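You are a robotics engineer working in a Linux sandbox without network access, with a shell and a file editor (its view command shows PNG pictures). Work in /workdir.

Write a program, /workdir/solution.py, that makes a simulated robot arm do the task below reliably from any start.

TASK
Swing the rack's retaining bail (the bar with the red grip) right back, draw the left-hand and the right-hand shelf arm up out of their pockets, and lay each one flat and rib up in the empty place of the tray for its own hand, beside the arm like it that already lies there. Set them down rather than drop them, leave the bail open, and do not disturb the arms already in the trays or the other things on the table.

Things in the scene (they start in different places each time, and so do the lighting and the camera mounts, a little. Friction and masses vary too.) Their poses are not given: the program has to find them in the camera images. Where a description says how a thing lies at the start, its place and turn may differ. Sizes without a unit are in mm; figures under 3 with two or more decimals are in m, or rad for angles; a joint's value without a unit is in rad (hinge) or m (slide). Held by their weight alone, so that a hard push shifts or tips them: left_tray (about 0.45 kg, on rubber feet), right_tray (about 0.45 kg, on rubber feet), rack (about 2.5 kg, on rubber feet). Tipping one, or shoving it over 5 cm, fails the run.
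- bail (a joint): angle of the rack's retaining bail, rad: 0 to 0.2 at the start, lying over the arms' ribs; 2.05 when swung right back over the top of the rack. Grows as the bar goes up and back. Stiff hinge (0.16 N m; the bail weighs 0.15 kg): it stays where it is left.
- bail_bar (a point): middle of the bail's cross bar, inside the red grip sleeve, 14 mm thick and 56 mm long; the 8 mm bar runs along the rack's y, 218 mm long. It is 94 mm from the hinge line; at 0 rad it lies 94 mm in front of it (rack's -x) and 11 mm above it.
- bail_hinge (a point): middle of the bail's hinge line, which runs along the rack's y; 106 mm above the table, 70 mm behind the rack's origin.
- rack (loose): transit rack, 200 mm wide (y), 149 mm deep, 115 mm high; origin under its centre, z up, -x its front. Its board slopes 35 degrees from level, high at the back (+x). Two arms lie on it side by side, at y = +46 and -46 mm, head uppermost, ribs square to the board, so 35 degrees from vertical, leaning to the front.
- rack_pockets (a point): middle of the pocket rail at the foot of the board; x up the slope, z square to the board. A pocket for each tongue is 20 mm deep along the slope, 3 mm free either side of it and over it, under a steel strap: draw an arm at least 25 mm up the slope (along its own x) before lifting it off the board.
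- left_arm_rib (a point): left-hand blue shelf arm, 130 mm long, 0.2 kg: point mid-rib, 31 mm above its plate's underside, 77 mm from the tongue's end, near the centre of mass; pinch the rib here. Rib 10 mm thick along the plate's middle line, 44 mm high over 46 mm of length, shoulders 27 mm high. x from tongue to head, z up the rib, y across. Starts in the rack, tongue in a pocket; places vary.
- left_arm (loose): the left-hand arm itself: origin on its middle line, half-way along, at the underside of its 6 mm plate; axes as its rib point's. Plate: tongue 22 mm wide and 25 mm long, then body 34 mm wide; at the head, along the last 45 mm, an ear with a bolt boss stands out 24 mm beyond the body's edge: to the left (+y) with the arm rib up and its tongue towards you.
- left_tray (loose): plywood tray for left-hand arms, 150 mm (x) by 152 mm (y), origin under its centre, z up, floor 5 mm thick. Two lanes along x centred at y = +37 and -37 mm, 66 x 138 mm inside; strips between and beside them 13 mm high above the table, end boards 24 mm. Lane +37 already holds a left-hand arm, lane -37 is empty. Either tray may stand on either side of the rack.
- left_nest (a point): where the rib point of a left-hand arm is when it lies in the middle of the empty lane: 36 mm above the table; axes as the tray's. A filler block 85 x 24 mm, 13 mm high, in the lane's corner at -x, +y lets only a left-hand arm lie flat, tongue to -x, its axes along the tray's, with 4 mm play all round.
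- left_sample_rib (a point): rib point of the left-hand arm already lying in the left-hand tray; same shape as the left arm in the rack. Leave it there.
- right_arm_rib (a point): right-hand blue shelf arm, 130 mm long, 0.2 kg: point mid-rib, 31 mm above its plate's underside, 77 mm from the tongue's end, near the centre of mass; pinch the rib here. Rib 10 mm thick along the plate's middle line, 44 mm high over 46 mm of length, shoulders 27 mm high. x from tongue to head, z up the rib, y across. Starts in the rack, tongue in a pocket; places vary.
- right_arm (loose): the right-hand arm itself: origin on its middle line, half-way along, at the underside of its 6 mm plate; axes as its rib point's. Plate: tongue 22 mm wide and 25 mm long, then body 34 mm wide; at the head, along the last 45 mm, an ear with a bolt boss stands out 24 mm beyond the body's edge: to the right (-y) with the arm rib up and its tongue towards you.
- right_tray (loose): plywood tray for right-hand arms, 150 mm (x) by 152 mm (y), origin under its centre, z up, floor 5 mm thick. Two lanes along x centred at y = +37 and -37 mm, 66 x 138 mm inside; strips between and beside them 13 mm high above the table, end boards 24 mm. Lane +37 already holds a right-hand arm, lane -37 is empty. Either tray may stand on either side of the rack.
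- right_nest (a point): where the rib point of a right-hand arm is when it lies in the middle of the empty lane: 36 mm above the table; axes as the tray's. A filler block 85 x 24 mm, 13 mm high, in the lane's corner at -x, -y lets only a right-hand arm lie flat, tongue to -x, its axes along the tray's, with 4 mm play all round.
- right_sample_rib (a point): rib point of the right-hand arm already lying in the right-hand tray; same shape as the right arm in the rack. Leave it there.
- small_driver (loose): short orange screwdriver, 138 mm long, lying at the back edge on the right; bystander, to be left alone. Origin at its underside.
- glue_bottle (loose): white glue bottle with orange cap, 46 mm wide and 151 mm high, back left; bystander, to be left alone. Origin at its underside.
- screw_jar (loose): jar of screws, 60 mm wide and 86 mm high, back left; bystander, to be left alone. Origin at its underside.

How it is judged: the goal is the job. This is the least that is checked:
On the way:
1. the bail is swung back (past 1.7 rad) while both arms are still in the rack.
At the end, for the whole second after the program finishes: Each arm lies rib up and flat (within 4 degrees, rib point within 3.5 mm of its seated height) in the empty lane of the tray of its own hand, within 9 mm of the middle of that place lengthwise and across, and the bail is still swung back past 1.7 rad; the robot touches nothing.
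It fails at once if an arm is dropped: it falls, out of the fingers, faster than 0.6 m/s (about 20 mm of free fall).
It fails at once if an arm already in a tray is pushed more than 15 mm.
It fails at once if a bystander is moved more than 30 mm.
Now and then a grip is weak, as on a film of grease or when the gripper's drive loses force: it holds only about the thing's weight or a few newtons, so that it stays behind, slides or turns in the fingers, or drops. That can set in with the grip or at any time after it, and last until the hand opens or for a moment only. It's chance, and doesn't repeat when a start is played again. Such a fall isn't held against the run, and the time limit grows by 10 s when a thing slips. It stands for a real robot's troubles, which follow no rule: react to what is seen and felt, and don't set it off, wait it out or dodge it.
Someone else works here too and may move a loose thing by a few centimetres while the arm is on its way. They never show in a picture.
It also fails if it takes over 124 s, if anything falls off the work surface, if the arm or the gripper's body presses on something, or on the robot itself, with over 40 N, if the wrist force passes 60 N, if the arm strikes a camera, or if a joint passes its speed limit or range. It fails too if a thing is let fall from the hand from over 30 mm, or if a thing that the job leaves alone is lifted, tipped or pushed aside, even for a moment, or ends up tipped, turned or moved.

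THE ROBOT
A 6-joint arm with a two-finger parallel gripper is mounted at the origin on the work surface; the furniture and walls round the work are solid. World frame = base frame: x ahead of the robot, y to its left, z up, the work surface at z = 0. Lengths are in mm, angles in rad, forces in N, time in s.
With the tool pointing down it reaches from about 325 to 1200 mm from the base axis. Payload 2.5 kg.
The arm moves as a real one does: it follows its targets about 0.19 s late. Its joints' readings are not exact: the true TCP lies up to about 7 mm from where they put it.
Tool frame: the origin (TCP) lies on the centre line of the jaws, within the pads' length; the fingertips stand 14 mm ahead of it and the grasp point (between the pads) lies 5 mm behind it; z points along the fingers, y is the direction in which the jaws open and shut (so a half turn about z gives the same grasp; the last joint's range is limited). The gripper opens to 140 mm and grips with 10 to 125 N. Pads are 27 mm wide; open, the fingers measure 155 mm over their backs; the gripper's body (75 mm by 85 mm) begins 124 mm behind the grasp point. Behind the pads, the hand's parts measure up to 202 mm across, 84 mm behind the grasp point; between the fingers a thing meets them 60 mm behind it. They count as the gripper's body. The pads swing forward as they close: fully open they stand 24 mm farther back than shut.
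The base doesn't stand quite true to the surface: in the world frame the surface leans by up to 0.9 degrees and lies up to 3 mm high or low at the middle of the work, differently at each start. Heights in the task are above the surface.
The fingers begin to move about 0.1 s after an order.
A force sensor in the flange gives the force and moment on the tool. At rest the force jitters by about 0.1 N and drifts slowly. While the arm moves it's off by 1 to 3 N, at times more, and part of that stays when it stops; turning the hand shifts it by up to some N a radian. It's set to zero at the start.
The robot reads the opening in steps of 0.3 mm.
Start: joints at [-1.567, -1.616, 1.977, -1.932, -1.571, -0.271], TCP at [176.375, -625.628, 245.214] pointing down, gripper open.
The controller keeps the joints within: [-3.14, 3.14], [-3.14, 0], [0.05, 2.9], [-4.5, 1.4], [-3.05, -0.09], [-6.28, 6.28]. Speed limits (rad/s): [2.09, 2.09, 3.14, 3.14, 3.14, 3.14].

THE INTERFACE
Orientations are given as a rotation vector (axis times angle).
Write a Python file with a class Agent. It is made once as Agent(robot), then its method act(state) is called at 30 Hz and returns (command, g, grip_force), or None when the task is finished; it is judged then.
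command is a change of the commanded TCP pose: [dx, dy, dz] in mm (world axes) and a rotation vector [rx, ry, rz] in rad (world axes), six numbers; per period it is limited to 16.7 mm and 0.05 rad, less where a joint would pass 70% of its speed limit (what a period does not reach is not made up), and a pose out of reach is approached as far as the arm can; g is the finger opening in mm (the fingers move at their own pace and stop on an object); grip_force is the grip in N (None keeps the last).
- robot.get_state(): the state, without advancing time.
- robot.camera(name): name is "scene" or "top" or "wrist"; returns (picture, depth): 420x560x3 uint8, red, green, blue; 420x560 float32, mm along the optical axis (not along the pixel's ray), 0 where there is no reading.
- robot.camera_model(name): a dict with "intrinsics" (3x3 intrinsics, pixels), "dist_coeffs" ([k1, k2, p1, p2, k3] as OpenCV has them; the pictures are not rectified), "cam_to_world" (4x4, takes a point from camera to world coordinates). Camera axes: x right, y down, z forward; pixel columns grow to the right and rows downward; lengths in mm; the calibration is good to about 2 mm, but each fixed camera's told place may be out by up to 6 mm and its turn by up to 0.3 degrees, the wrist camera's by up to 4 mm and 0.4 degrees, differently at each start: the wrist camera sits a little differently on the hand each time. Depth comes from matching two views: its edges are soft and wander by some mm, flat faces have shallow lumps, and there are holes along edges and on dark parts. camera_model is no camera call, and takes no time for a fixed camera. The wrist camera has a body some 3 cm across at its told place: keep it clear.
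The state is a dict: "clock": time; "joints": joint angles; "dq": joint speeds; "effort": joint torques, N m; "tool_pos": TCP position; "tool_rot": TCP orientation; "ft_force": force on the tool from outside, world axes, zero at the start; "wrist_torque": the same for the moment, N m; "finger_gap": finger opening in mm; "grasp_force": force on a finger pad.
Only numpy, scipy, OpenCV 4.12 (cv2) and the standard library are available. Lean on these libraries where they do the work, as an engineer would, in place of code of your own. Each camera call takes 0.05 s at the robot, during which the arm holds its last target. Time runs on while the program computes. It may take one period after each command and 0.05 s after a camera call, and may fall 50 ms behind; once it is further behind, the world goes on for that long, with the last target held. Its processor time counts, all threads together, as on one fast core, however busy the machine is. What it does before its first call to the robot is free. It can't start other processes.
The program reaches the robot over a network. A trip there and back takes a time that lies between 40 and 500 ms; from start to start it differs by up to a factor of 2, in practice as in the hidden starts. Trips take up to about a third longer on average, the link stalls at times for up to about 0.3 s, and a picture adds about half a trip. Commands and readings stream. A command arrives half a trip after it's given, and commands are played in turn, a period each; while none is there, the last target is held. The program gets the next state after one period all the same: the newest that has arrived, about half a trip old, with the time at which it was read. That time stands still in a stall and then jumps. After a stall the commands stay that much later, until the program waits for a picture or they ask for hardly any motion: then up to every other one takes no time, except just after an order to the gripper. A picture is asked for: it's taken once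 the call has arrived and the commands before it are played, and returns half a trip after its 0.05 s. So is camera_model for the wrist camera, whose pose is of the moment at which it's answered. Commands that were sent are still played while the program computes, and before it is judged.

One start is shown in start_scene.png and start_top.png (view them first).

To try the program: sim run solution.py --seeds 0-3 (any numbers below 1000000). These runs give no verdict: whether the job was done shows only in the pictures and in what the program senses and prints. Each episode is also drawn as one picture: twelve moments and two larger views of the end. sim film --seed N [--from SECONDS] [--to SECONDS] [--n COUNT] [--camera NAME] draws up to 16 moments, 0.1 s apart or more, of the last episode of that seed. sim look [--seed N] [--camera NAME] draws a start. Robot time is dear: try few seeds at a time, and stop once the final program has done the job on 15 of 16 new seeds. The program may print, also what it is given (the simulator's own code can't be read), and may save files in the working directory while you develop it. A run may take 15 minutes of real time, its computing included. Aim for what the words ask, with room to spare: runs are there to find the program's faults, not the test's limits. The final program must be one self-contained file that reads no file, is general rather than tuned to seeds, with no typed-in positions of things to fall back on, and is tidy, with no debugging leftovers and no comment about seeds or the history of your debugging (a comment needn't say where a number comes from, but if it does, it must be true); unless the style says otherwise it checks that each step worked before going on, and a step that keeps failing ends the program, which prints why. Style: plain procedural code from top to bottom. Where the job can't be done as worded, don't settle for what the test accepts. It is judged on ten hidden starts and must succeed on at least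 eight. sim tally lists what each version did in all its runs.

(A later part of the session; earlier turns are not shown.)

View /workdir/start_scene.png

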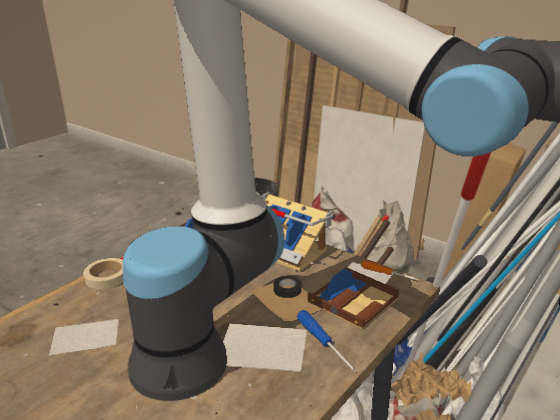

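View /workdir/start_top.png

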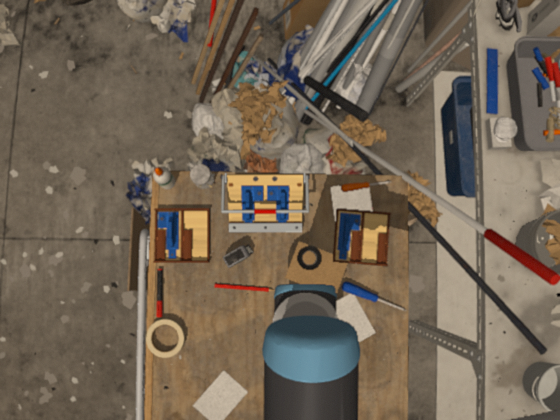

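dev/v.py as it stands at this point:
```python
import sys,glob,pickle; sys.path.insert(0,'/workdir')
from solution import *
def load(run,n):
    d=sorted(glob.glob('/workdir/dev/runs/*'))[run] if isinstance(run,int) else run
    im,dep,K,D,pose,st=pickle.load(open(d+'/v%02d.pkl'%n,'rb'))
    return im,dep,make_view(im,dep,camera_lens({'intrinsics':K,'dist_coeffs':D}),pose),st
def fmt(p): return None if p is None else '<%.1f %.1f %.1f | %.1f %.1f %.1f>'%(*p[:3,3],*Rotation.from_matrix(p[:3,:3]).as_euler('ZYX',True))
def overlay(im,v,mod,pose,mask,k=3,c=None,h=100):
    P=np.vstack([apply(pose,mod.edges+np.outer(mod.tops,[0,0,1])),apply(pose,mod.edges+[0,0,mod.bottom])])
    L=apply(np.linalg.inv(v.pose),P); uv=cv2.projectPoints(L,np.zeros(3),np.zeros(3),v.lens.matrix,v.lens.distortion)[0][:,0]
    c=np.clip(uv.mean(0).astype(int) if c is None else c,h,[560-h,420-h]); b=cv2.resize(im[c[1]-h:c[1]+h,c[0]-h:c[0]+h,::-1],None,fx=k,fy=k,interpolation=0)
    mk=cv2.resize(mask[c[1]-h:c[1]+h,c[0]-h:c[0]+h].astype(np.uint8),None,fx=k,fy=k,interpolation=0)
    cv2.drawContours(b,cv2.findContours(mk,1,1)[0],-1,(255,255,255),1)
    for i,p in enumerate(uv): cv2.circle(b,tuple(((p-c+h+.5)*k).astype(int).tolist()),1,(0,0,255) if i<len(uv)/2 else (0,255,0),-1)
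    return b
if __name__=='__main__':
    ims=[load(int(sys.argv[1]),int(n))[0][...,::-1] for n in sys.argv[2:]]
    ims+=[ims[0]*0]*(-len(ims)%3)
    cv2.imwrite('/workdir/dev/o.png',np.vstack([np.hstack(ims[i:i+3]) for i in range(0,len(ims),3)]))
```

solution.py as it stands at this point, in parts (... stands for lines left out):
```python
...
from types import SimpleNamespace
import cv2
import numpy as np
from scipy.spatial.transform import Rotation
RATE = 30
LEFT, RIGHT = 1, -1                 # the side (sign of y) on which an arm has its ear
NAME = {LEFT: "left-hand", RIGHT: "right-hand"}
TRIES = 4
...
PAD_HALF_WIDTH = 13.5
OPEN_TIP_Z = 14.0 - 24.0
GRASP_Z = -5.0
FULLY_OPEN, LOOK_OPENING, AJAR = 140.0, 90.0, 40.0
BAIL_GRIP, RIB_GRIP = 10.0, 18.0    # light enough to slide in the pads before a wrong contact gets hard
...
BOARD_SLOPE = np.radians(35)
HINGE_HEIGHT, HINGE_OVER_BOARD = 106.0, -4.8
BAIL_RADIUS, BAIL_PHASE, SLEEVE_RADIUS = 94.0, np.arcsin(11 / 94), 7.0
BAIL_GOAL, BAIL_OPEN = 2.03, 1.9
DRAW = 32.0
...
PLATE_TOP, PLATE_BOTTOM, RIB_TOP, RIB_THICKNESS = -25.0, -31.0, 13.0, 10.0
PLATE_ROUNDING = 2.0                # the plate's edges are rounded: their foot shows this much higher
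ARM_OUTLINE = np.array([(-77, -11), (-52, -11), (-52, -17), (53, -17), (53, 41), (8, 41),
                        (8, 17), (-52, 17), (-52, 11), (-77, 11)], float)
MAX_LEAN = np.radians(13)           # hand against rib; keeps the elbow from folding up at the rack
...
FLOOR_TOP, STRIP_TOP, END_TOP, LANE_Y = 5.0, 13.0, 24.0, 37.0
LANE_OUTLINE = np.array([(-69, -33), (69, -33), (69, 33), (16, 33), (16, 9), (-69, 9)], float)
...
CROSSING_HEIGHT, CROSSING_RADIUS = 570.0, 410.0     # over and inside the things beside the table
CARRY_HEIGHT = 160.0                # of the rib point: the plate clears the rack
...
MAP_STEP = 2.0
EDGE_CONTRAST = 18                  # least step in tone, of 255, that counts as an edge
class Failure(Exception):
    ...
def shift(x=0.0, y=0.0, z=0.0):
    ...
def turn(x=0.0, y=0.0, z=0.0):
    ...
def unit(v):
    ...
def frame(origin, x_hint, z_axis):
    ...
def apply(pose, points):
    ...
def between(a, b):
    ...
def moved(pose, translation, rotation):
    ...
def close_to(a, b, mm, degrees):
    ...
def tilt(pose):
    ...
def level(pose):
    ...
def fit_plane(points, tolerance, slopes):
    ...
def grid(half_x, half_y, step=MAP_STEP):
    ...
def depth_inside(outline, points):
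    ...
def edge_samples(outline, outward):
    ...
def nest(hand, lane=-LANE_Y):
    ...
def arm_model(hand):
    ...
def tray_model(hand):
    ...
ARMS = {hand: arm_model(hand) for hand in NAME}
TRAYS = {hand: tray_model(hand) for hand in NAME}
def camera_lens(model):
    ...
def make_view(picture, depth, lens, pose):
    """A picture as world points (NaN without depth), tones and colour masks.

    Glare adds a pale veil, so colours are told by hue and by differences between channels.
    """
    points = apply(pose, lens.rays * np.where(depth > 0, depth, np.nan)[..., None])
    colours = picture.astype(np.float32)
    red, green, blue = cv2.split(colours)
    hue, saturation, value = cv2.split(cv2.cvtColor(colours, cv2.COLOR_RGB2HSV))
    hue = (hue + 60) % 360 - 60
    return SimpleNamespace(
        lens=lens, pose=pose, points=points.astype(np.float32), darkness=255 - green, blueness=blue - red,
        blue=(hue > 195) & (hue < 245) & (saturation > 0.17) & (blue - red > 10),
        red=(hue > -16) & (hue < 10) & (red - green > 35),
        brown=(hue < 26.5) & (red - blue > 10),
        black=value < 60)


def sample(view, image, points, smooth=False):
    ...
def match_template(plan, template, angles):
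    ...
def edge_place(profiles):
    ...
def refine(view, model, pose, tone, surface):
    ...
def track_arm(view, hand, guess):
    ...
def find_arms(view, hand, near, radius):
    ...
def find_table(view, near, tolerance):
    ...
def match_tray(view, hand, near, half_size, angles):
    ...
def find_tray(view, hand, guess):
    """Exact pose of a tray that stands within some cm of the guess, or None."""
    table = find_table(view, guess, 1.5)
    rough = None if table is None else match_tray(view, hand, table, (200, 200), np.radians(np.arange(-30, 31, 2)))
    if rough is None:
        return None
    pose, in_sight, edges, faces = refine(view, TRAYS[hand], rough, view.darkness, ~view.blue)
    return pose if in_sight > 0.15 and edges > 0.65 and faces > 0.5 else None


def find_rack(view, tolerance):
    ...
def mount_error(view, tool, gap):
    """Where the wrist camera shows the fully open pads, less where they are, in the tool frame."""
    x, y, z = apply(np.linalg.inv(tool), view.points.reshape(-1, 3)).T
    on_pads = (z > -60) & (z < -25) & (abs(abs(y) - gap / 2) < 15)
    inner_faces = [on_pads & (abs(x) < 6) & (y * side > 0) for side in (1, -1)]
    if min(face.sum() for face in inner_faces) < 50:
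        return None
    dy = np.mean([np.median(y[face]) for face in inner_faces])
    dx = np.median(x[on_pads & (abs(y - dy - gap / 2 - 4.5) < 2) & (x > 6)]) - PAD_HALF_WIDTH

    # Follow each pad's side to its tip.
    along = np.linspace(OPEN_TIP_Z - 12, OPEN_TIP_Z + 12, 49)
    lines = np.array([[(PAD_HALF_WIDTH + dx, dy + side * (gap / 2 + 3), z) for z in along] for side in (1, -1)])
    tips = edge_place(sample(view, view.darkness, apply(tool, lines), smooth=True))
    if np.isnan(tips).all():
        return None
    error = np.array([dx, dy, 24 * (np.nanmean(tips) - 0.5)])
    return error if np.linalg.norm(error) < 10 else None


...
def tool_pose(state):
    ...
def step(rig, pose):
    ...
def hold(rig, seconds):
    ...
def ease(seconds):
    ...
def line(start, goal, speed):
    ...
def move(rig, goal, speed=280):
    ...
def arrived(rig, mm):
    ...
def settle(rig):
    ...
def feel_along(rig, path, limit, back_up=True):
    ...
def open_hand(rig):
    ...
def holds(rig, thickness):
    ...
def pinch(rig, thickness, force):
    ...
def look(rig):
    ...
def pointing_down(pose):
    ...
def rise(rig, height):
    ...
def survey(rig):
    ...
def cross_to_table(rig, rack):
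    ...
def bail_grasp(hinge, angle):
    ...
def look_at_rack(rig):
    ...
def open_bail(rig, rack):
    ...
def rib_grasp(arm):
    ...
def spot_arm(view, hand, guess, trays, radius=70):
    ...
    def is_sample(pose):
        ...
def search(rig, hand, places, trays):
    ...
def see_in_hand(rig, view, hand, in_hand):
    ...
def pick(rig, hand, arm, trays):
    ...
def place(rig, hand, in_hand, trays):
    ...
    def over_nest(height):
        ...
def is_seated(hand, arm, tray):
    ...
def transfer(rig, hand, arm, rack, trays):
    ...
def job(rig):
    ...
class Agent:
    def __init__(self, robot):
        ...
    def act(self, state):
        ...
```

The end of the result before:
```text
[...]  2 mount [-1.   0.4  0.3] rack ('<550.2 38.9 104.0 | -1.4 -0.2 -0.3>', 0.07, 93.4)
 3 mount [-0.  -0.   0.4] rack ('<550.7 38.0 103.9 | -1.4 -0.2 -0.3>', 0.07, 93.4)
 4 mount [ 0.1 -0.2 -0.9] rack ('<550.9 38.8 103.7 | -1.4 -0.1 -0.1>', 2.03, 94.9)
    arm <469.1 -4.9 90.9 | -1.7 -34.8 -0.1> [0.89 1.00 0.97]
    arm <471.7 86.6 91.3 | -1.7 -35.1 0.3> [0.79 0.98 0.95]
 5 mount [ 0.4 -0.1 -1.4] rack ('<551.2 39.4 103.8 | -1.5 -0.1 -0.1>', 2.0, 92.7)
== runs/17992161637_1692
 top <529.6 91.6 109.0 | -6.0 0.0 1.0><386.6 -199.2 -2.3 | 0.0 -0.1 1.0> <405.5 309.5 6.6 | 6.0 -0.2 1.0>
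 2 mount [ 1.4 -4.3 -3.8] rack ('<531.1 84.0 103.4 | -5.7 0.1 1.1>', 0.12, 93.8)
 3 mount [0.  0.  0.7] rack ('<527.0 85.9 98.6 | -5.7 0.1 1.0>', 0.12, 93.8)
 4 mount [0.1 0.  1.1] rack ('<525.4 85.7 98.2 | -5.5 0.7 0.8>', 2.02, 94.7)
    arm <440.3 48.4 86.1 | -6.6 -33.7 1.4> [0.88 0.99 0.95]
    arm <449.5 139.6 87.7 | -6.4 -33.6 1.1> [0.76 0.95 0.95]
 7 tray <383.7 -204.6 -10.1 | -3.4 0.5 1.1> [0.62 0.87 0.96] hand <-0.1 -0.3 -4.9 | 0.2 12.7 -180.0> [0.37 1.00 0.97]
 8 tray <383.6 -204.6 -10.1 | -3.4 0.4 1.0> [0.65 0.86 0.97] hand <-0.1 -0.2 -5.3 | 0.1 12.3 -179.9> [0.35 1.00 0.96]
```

```bash
cd /workdir/dev; cat > t3.py <<'E'
from v import *
out=[];o2=[]
for d,n,h,g in (('17992157800_1473',8,1,(395,-185,-3)),('17992159842_1607',7,1,(414,-196,-7)),('17992159842_1607',9,1,(414,-196,-7)),('17992160783_1640',13,-1,(410,-131,0))):
    im,dep,v,st=load('runs/'+d,n); T=shift(g[0],g[1])@turn(z=np.radians(g[2]))
    T=match_tray(v,h,find_table(v,T,1.5),(200,200),np.radians(np.arange(-30,31,2)))
    r=refine(v,TRAYS[h],T,v.darkness,~v.blue); print(fmt(T),fmt(r[0]),r[1:])
    out.append(overlay(im,v,TRAYS[h],r[0],v.blue*0,2,np.array([190,190]),140))
    I=im.astype(float)+1; t=np.clip(255*(I[...,0]-I[...,1])/I[...,0]*2,0,255).astype(np.uint8)
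    o2.append(overlay(np.dstack([t]*3),v,TRAYS[h],r[0],v.blue*0,2,np.array([190,190]),140))
cv2.imwrite('o.png',np.vstack([np.hstack(out),np.hstack(o2)]))
for d,n in (('17992159847_1606',3),('17992159847_1606',4),('17992160783_1640',3),('17992160783_1640',4)):
    im,dep,v,st=load('runs/'+d,n); tool=tool_pose(st)
    lines=np.array([[(13.5,side*73,z) for z in np.arange(-22,3,1.)] for side in (1,-1)])
    print((255-sample(v,v.darkness,apply(tool,lines),True)).astype(int))
E
python3 t3.py
```

View /workdir/dev/o.png

```text
<396.9 -187.1 -0.8 | -3.0 0.9 0.6> <395.3 -185.7 -0.7 | -3.3 0.9 0.7> (np.float64(0.5241935483870968), np.float64(0.9692307692307692), np.float64(0.9633333333333334))
<419.7 -198.7 -4.9 | -7.0 -0.1 -0.3> <418.7 -196.9 -4.8 | -6.7 -0.1 -0.2> (np.float64(0.6048387096774194), np.float64(0.7866666666666666), np.float64(0.9805352798053528))
<419.7 -198.7 -5.0 | -7.0 -0.1 -0.2> <418.0 -196.7 -5.0 | -6.4 -0.1 -0.2> (np.float64(0.532258064516129), np.float64(0.6363636363636364), np.float64(0.9840255591054313))
<412.0 -133.0 0.3 | 0.0 -0.3 -0.0> <410.1 -131.1 0.4 | -0.4 -0.2 -0.1> (np.float64(0.41935483870967744), np.float64(0.7115384615384616), np.float64(0.9779874213836478))
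[[ 10  11  11  10  10  12  13  13  12  13  12  12  13  16  22  27  28  27
   26  27  32  36  44  52  58]
 [ 15  12  11  14  15  14  14  15  15  16  16  16  77 116 104 151 161 146
  155 158 149 144 151 163 171]]
[[ 10  11   7  10  10   9  10  11  11  13  12  16  30  78 123 148 154 154
  151 150 149 149 148 148 148]
 [ 10  11   7  12  10   8  12   8  10  12  13  12 107 176 185 187 187 187
  186 185 185 185 184 174 179]]
[[ 10  12  10  11  10   9  11  14  13  11  15  23  37  46  52  53  53  52
   51  54  78 117 148 164 168]
 [ 10   7   9   9  12   9   8  11  13  11  11  10  28 113 172 188 205 217
  218 216 215 212 208 210 219]]
[[  9  10  13  11  10   7   8   9  10  11  29  71 126 168 189 193 192 191
  190 190 190 190 190 191 192]
 [ 11  11   9  10  11  10  11   8   7  12  14  45 100 208 244 244 244 244
  244 245 245 244 244 244 244]]
```

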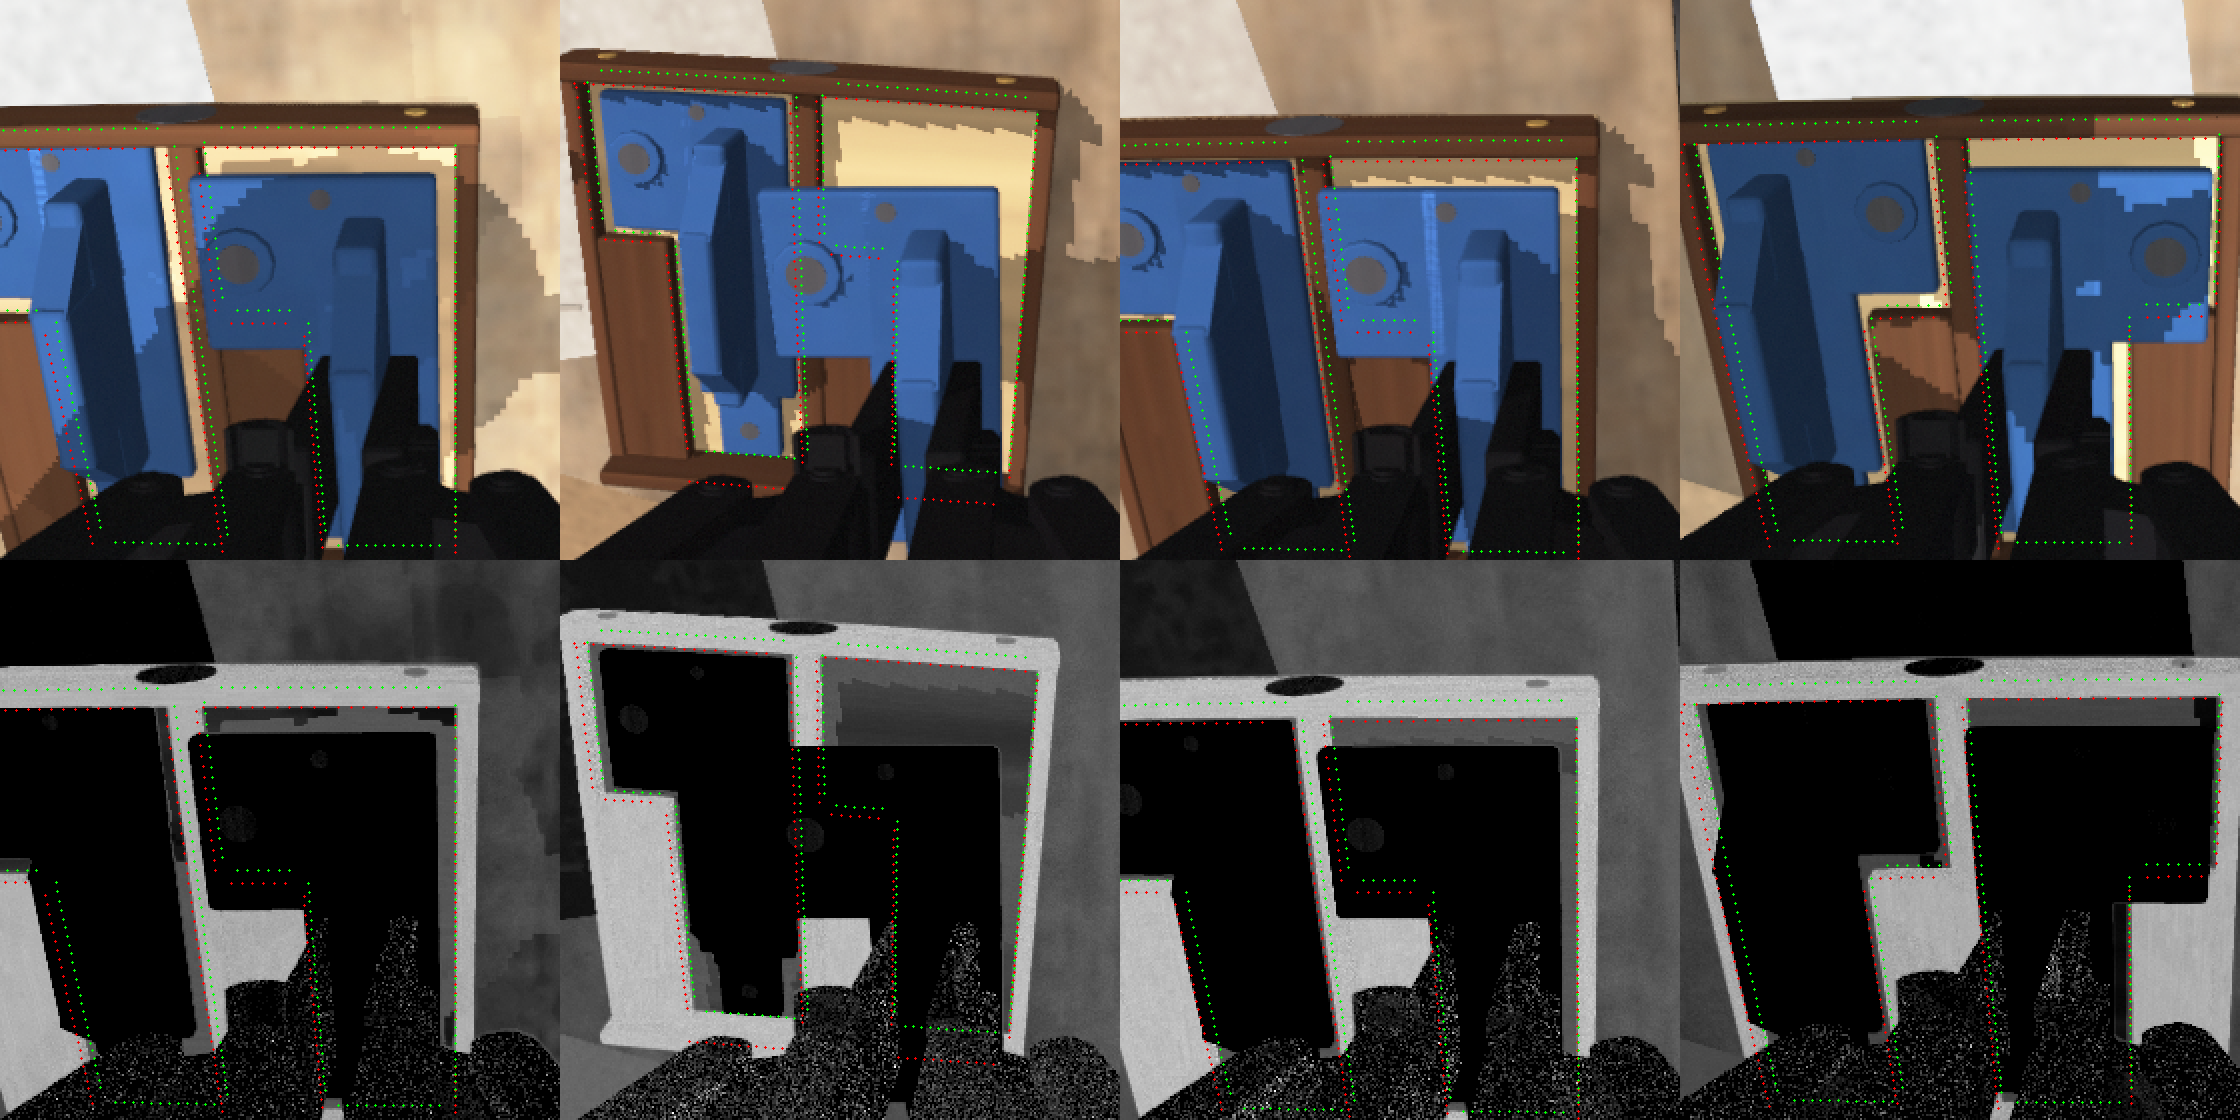

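```bash
cd /workdir; python3 - <<'E'
s=open('solution.py').read()
def rep(a,b):
    global s
    assert s.count(a)==1,a
    s=s.replace(a,b)
def span(a,b,new):
    global s
    i=s.index(a); j=s.index(b,i); s=s[:i]+new+s[j:]
rep("points=points.astype(np.float32), darkness=255 - green, blueness=blue - red,","points=points.astype(np.float32),\n        brightness=value, blueness=blue - red, brownness=255 * np.maximum(red - green, 0) / (red + 1),")
rep("rough, view.darkness,","rough, view.brownness,")
span("    # Follow each pad's side","    return error if",'''    # Follow each pad's side to where it brightens. A dark background only lengthens a pad: take the shorter.
    along = np.arange(-12, 12, 0.25)
    lines = np.array([[(PAD_HALF_WIDTH + dx, dy + side * (gap / 2 + 3), OPEN_TIP_Z + z) for z in along]
                      for side in (1, -1)])
    tones = sample(view, view.brightness, apply(tool, lines), smooth=True)
    past_tip = np.any(tones > np.median(tones[:, :16], axis=1, keepdims=True) + 1.5 * EDGE_CONTRAST, axis=0)
    error = np.array([dx, dy, along[past_tip.argmax()] + 0.5])
''')
open('solution.py','w').write(s)
E
cd dev; OMP_NUM_THREADS=1 python3 replay.py 0 | grep -v -e ' top' -e '   arm' | cut -c1-120 | sed 's/rack.*//'
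```

```text
== runs/17992154172_1357
 2 mount [ 2.3 -0.5  0.8] 
 3 mount [ 0.   0.  -0.2] 
 4 mount [ 0.1  0.1 -0.5] 
 5 mount [-0.   0.  -1.5] 
 6 mount [ 0.   0.  -0.2] 
 7 mount [-0.1 -0.2 -1. ] 
 8 mount [ 0.1 -0.1 -0.2] 
 9 mount [ 0.2 -0.  -2.2] 
 15 tray <417.8 329.8 -1.7 | -5.6 0.9 -0.4> [0.54 0.97 0.94] hand <0.4 -0.3 -4.9 | -0.2 13.2 179.7> [0.44 1.00 0.95]
 16 tray <417.8 329.4 -1.5 | -5.6 1.1 -0.3> [0.51 0.87 0.94] hand <0.5 -0.1 -5.3 | 0.1 12.7 -180.0> [0.57 1.00 0.98]
 17 tray <417.7 329.8 -1.6 | -5.6 1.0 -0.5> [0.85 0.99 0.95] seat <1.5 -0.4 0.2 | 0.4 -0.2 0.3> [0.84 1.00 0.97]
 20 tray <408.9 -192.8 0.1 | -0.9 0.8 0.3> [0.49 0.98 0.99] hand <0.2 0.2 -5.2 | -0.5 12.8 -179.8> [0.53 1.00 0.98]
 21 tray <408.8 -192.9 0.2 | -0.8 0.8 0.3> [0.44 0.98 0.99] hand <0.3 0.2 -5.1 | -0.3 12.7 -179.8> [0.57 1.00 0.97]
 22 tray <408.7 -192.7 0.2 | -0.9 0.9 0.3> [0.85 0.99 0.98] seat <1.3 -0.7 0.2 | 0.0 0.0 0.2> [0.84 1.00 0.96]
== runs/17992157800_1472
 2 mount [3.7 0.1 1.5] 
 3 mount [-0. -0.  0.] 
 4 mount [ 0.   0.1 -1. ] 
 7 tray <400.9 324.8 -1.7 | 1.7 0.4 0.4> [0.49 0.95 0.96] hand <0.4 0.1 -5.9 | 0.3 12.2 -179.9> [0.43 1.00 0.97]
 8 tray <400.8 327.6 -1.8 | 1.1 0.3 0.3> [0.47 0.84 0.97] hand <0.3 0.1 -5.9 | 0.3 12.4 179.9> [0.56 1.00 0.98]
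 9 tray <400.5 325.6 -1.8 | 1.8 0.5 0.4> [0.88 0.97 0.95] seat <0.7 -1.1 0.3 | -0.3 -0.1 -0.0> [0.84 1.00 0.97]
 12 tray <406.5 -183.5 -8.0 | -2.8 0.2 1.0> [0.43 0.93 0.98] hand <0.4 0.2 -5.6 | 0.5 13.0 -180.0> [0.56 1.00 0.97]
 13 tray <406.6 -181.8 -7.7 | -3.0 0.2 1.0> [0.41 0.80 0.97] hand <0.2 0.3 -5.5 | 0.2 13.2 -179.7> [0.57 1.00 0.98]
 14 tray <406.4 -183.3 -7.9 | -3.0 0.3 1.1> [0.84 0.97 0.99] seat <1.1 -0.6 0.3 | 0.3 0.0 0.4> [0.84 1.00 0.96]
== runs/17992157800_1473
 2 mount [ 0.7  0.6 -3.5] 
 3 mount [-0.  0.  0.] 
 4 mount [ 0.1 -0.2 -1.8] 
 7 tray <395.5 -185.8 -0.7 | -3.4 0.9 0.6> [0.53 0.98 0.97] hand <-0.0 -0.3 -5.0 | 0.0 13.2 -180.0> [0.44 1.00 0.97]
 8 tray <395.6 -186.0 -0.7 | -3.3 0.9 0.6> [0.52 0.98 0.96] hand <0.0 -0.2 -5.0 | 0.2 13.4 180.0> [0.57 1.00 0.98]
 9 tray <395.3 -185.6 -0.7 | -3.5 1.0 0.6> [0.86 0.98 0.98] seat <1.3 -0.3 0.2 | 0.5 0.0 -0.0> [0.84 1.00 0.96]
 12 tray <365.4 285.0 0.6 | 5.1 1.1 0.3> [0.47 0.97 0.98] hand <0.3 -0.1 -5.3 | -0.2 12.9 179.9> [0.57 1.00 0.98]
 13 tray <365.5 284.7 0.8 | 5.1 1.2 0.2> [0.43 0.98 0.98] hand <0.3 -0.1 -5.4 | -0.1 12.9 -179.9> [0.56 1.00 0.98]
 14 tray <365.1 285.1 0.8 | 5.0 1.3 0.2> [0.84 0.99 0.98] seat <1.4 -0.0 0.1 | -0.2 -0.2 -0.2> [0.84 1.00 0.96]
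== runs/17992157800_1476
 2 mount [ 1.1 -1.8 -3. ] 
 3 mount [-0.  -0.   0.5] 
 4 mount [-0.1  0.1 -1. ] 
 7 tray <370.3 279.6 -1.2 | 4.7 0.2 0.6> [0.49 0.98 0.98] hand <-0.1 -0.0 -4.7 | -0.2 13.1 179.7> [0.43 1.00 0.96]
 8 tray <370.4 279.8 -1.1 | 4.9 0.3 0.5> [0.52 0.98 0.97] hand <-0.1 0.1 -4.6 | 0.0 13.1 179.8> [0.57 1.00 0.98]
 9 tray <370.0 280.1 -1.3 | 4.9 0.3 0.6> [0.87 0.98 0.98] seat <1.1 -1.0 0.3 | 0.1 -0.1 0.0> [0.83 1.00 0.96]
 12 tray <401.6 -186.7 -6.6 | -4.1 0.1 1.0> [0.48 0.99 0.98] hand <-0.9 0.2 -3.9 | -0.5 12.5 179.8> [0.50 1.00 0.97]
 13 tray <401.6 -186.4 -6.6 | -4.1 0.1 1.0> [0.43 0.98 0.98] hand <-0.8 0.1 -4.1 | -0.4 12.2 179.6> [0.48 1.00 0.97]
 14 tray <401.9 -185.6 -6.7 | -4.1 0.0 1.0> [0.43 0.95 0.98] hand <-0.9 0.2 -3.8 | -0.4 12.5 179.8> [0.56 1.00 0.97]
== runs/17992159842_1607
 2 mount [-1.9  0.8  0. ] 
 3 mount [ 0. -0.  0.] 
 4 mount [-0.  -0.3  0.2] 
 7 tray <418.9 -197.0 -4.7 | -6.5 -0.1 -0.2> [0.61 0.99 0.98] hand <-0.7 -0.2 -4.8 | 0.0 12.9 179.5> [0.41 1.00 0.97]
 8 tray <418.9 -197.0 -4.8 | -6.6 -0.2 -0.3> [0.55 0.98 0.99] hand <-0.7 -0.2 -4.7 | -0.0 13.0 179.6> [0.42 1.00 0.98]
 9 tray <418.9 -196.9 -5.0 | -6.6 -0.1 -0.2> [0.53 0.98 0.97] hand <-0.9 -0.1 -4.4 | 0.4 13.3 179.8> [0.55 1.00 0.97]
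 13 tray <396.8 331.3 -7.9 | -0.4 0.1 -1.0> [0.55 0.98 0.97] hand <-0.3 -0.1 -5.0 | -0.1 12.6 179.7> [0.55 1.00 0.97]
 14 tray <397.0 331.3 -8.0 | -0.4 0.0 -1.1> [0.47 0.98 0.95] hand <-0.4 0.0 -4.8 | -0.0 12.8 179.9> [0.56 1.00 0.98]
 15 tray <396.9 331.2 -8.2 | -0.3 0.0 -1.1> [0.42 0.97 0.97] hand <-0.4 0.1 -4.8 | -0.3 13.0 179.9> [0.56 1.00 0.98]
== runs/17992159844_1609
 2 mount [ 1.2  0.9 -0.2] 
 3 mount [-0. -0.  0.] 
 4 mount [ 0.2  0.1 -1.5] 
 7 tray <404.4 -157.1 -0.6 | 6.1 0.6 -0.0> [0.52 0.98 0.99] hand <-0.9 -0.0 -5.0 | 0.2 12.7 -179.9> [0.40 1.00 0.96]
 8 tray <404.4 -157.1 -0.7 | 6.0 0.6 0.0> [0.58 0.99 0.97] hand <-1.1 0.1 -4.7 | 0.1 13.2 -179.7> [0.38 1.00 0.98]
== runs/17992159846_1603
 2 mount [ 0.5 -1.8 -3.8] 
 3 mount [-0.  -0.   0.2] 
 4 mount [-0.1  0.1  0.5] 
 7 tray <410.7 -196.5 -3.4 | -2.9 0.6 -0.0> [0.58 0.99 0.97] hand <-0.4 -0.2 -4.5 | 0.3 13.0 179.8> [0.40 1.00 0.97]
 8 tray <410.7 -196.6 -3.3 | -2.9 0.6 0.0> [0.60 0.99 0.98] hand <-0.4 -0.2 -4.6 | 0.2 13.0 179.8> [0.38 1.00 0.97]
 12 tray <410.8 -196.3 -3.6 | -2.8 0.5 0.1> [0.52 0.98 0.98] hand <-0.6 -0.1 -4.4 | 0.7 13.3 179.9> [0.57 1.00 0.97]
 16 tray <388.0 335.0 -4.4 | -4.7 0.7 -0.7> [0.52 0.98 0.87] hand <-0.3 0.1 -4.4 | -0.2 13.1 179.7> [0.53 1.00 0.97]
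 17 tray <388.0 334.7 -4.2 | -4.6 0.7 -0.7> [0.54 0.98 0.86] hand <-0.3 0.1 -4.4 | 0.0 13.2 179.9> [0.54 1.00 0.96]
== runs/17992159847_1606
 2 mount [-0.7 -3.2 -0.8] 
 3 mount [0. 0. 0.] 
 4 mount [ 0.   0.  -0.2] 
 7 tray <392.2 308.9 -0.4 | 4.8 1.0 0.5> [0.50 0.98 0.97] hand <-0.5 -0.2 -5.0 | 0.1 12.8 179.9> [0.40 1.00 0.98]
 8 tray <392.2 309.1 -0.3 | 4.7 1.0 0.5> [0.52 0.98 0.98] hand <-0.6 -0.2 -4.7 | 0.2 13.1 180.0> [0.44 1.00 0.97]
 9 tray <392.2 308.9 -0.4 | 4.9 1.0 0.5> [0.51 0.98 0.98] hand <-0.6 -0.1 -4.9 | 0.4 12.9 179.9> [0.56 1.00 0.97]
 16 tray <391.4 -181.6 -3.0 | -3.3 0.8 0.8> [0.47 0.98 0.98] hand <-0.2 -0.1 -4.8 | -0.4 13.0 179.8> [0.52 1.00 0.98]
 17 tray <391.3 -181.8 -3.1 | -3.3 0.8 0.7> [0.47 0.97 0.98] hand <-0.1 0.1 -4.9 | -0.1 12.9 -179.7> [0.58 1.00 0.97]
 18 tray <391.1 -181.5 -3.0 | -3.4 0.8 0.8> [0.85 0.99 0.99] seat <0.6 -0.1 0.1 | 0.2 -0.0 -0.4> [0.84 1.00 0.96]
== runs/17992160783_1640
 2 mount [ 2.6 -0.8 -3.5] 
 3 mount [ 0.  -0.   0.8] 
 4 mount [-0.  -0.1 -1.2] 
 7 tray <419.8 324.6 -3.1 | -6.9 -0.1 -0.6> [0.56 0.98 0.94] hand <-0.2 -0.4 -4.8 | 0.2 12.4 -179.8> [0.39 1.00 0.97]
 8 tray <420.0 324.3 -3.3 | -6.9 -0.2 -0.5> [0.52 0.98 0.97] hand <-0.5 -0.3 -4.4 | 0.7 12.9 -179.7> [0.56 1.00 0.97]
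 9 tray <419.9 324.6 -3.1 | -6.9 -0.2 -0.6> [0.86 0.98 0.98] seat <1.3 -0.6 0.1 | 0.4 0.0 0.4> [0.84 1.00 0.96]
 12 tray <410.3 -131.4 0.5 | -0.2 -0.2 -0.2> [0.50 0.98 0.98] hand <-0.2 -0.4 -4.8 | -0.1 12.6 180.0> [0.51 1.00 0.98]
 13 tray <410.4 -131.6 0.3 | -0.3 -0.3 -0.1> [0.42 0.98 0.97] hand <-0.2 -0.5 -4.7 | 0.2 12.8 179.8> [0.56 1.00 0.98]
 14 tray <410.3 -131.3 0.6 | -0.3 -0.2 -0.1> [0.84 0.99 0.98] seat <1.3 -0.5 0.1 | -0.1 0.2 0.1> [0.84 1.00 0.97]
== runs/17992160999_1661
 2 mount [ 1.3  1.3 -2.2] 
 3 mount [-0.  -0.   0.8] 
 4 mount [ 0.1  0.2 -0.2] 
 7 tray <411.9 321.3 -2.6 | -8.7 0.7 -0.3> [0.56 0.99 0.97] hand <-0.7 0.2 -5.0 | 0.1 13.2 179.9> [0.41 1.00 0.98]
 8 tray <412.0 321.2 -2.6 | -8.7 0.7 -0.3> [0.58 0.99 0.96] hand <-0.6 0.3 -5.2 | 0.1 12.7 -180.0> [0.38 1.00 0.97]
== runs/17992161331_1684
 2 mount [-1.   0.4  0.5] 
 3 mount [-0.  -0.   0.5] 
 4 mount [ 0.1 -0.2 -0.8] 
 5 mount [ 0.4 -0.1 -1.2] 
== runs/17992161637_1692
 2 mount [ 1.4 -4.3 -4. ] 
 3 mount [0.  0.  0.5] 
 4 mount [0.1 0.  0.5] 
 7 tray <384.1 -204.7 -10.1 | -3.3 0.4 1.1> [0.62 0.90 0.97] hand <-0.1 -0.3 -4.9 | 0.2 12.7 -180.0> [0.37 1.00 0.97]
 8 tray <383.9 -204.7 -10.2 | -3.2 0.4 1.1> [0.66 0.89 0.97] hand <-0.1 -0.2 -5.3 | 0.1 12.3 -179.9> [0.35 1.00 0.96]
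```

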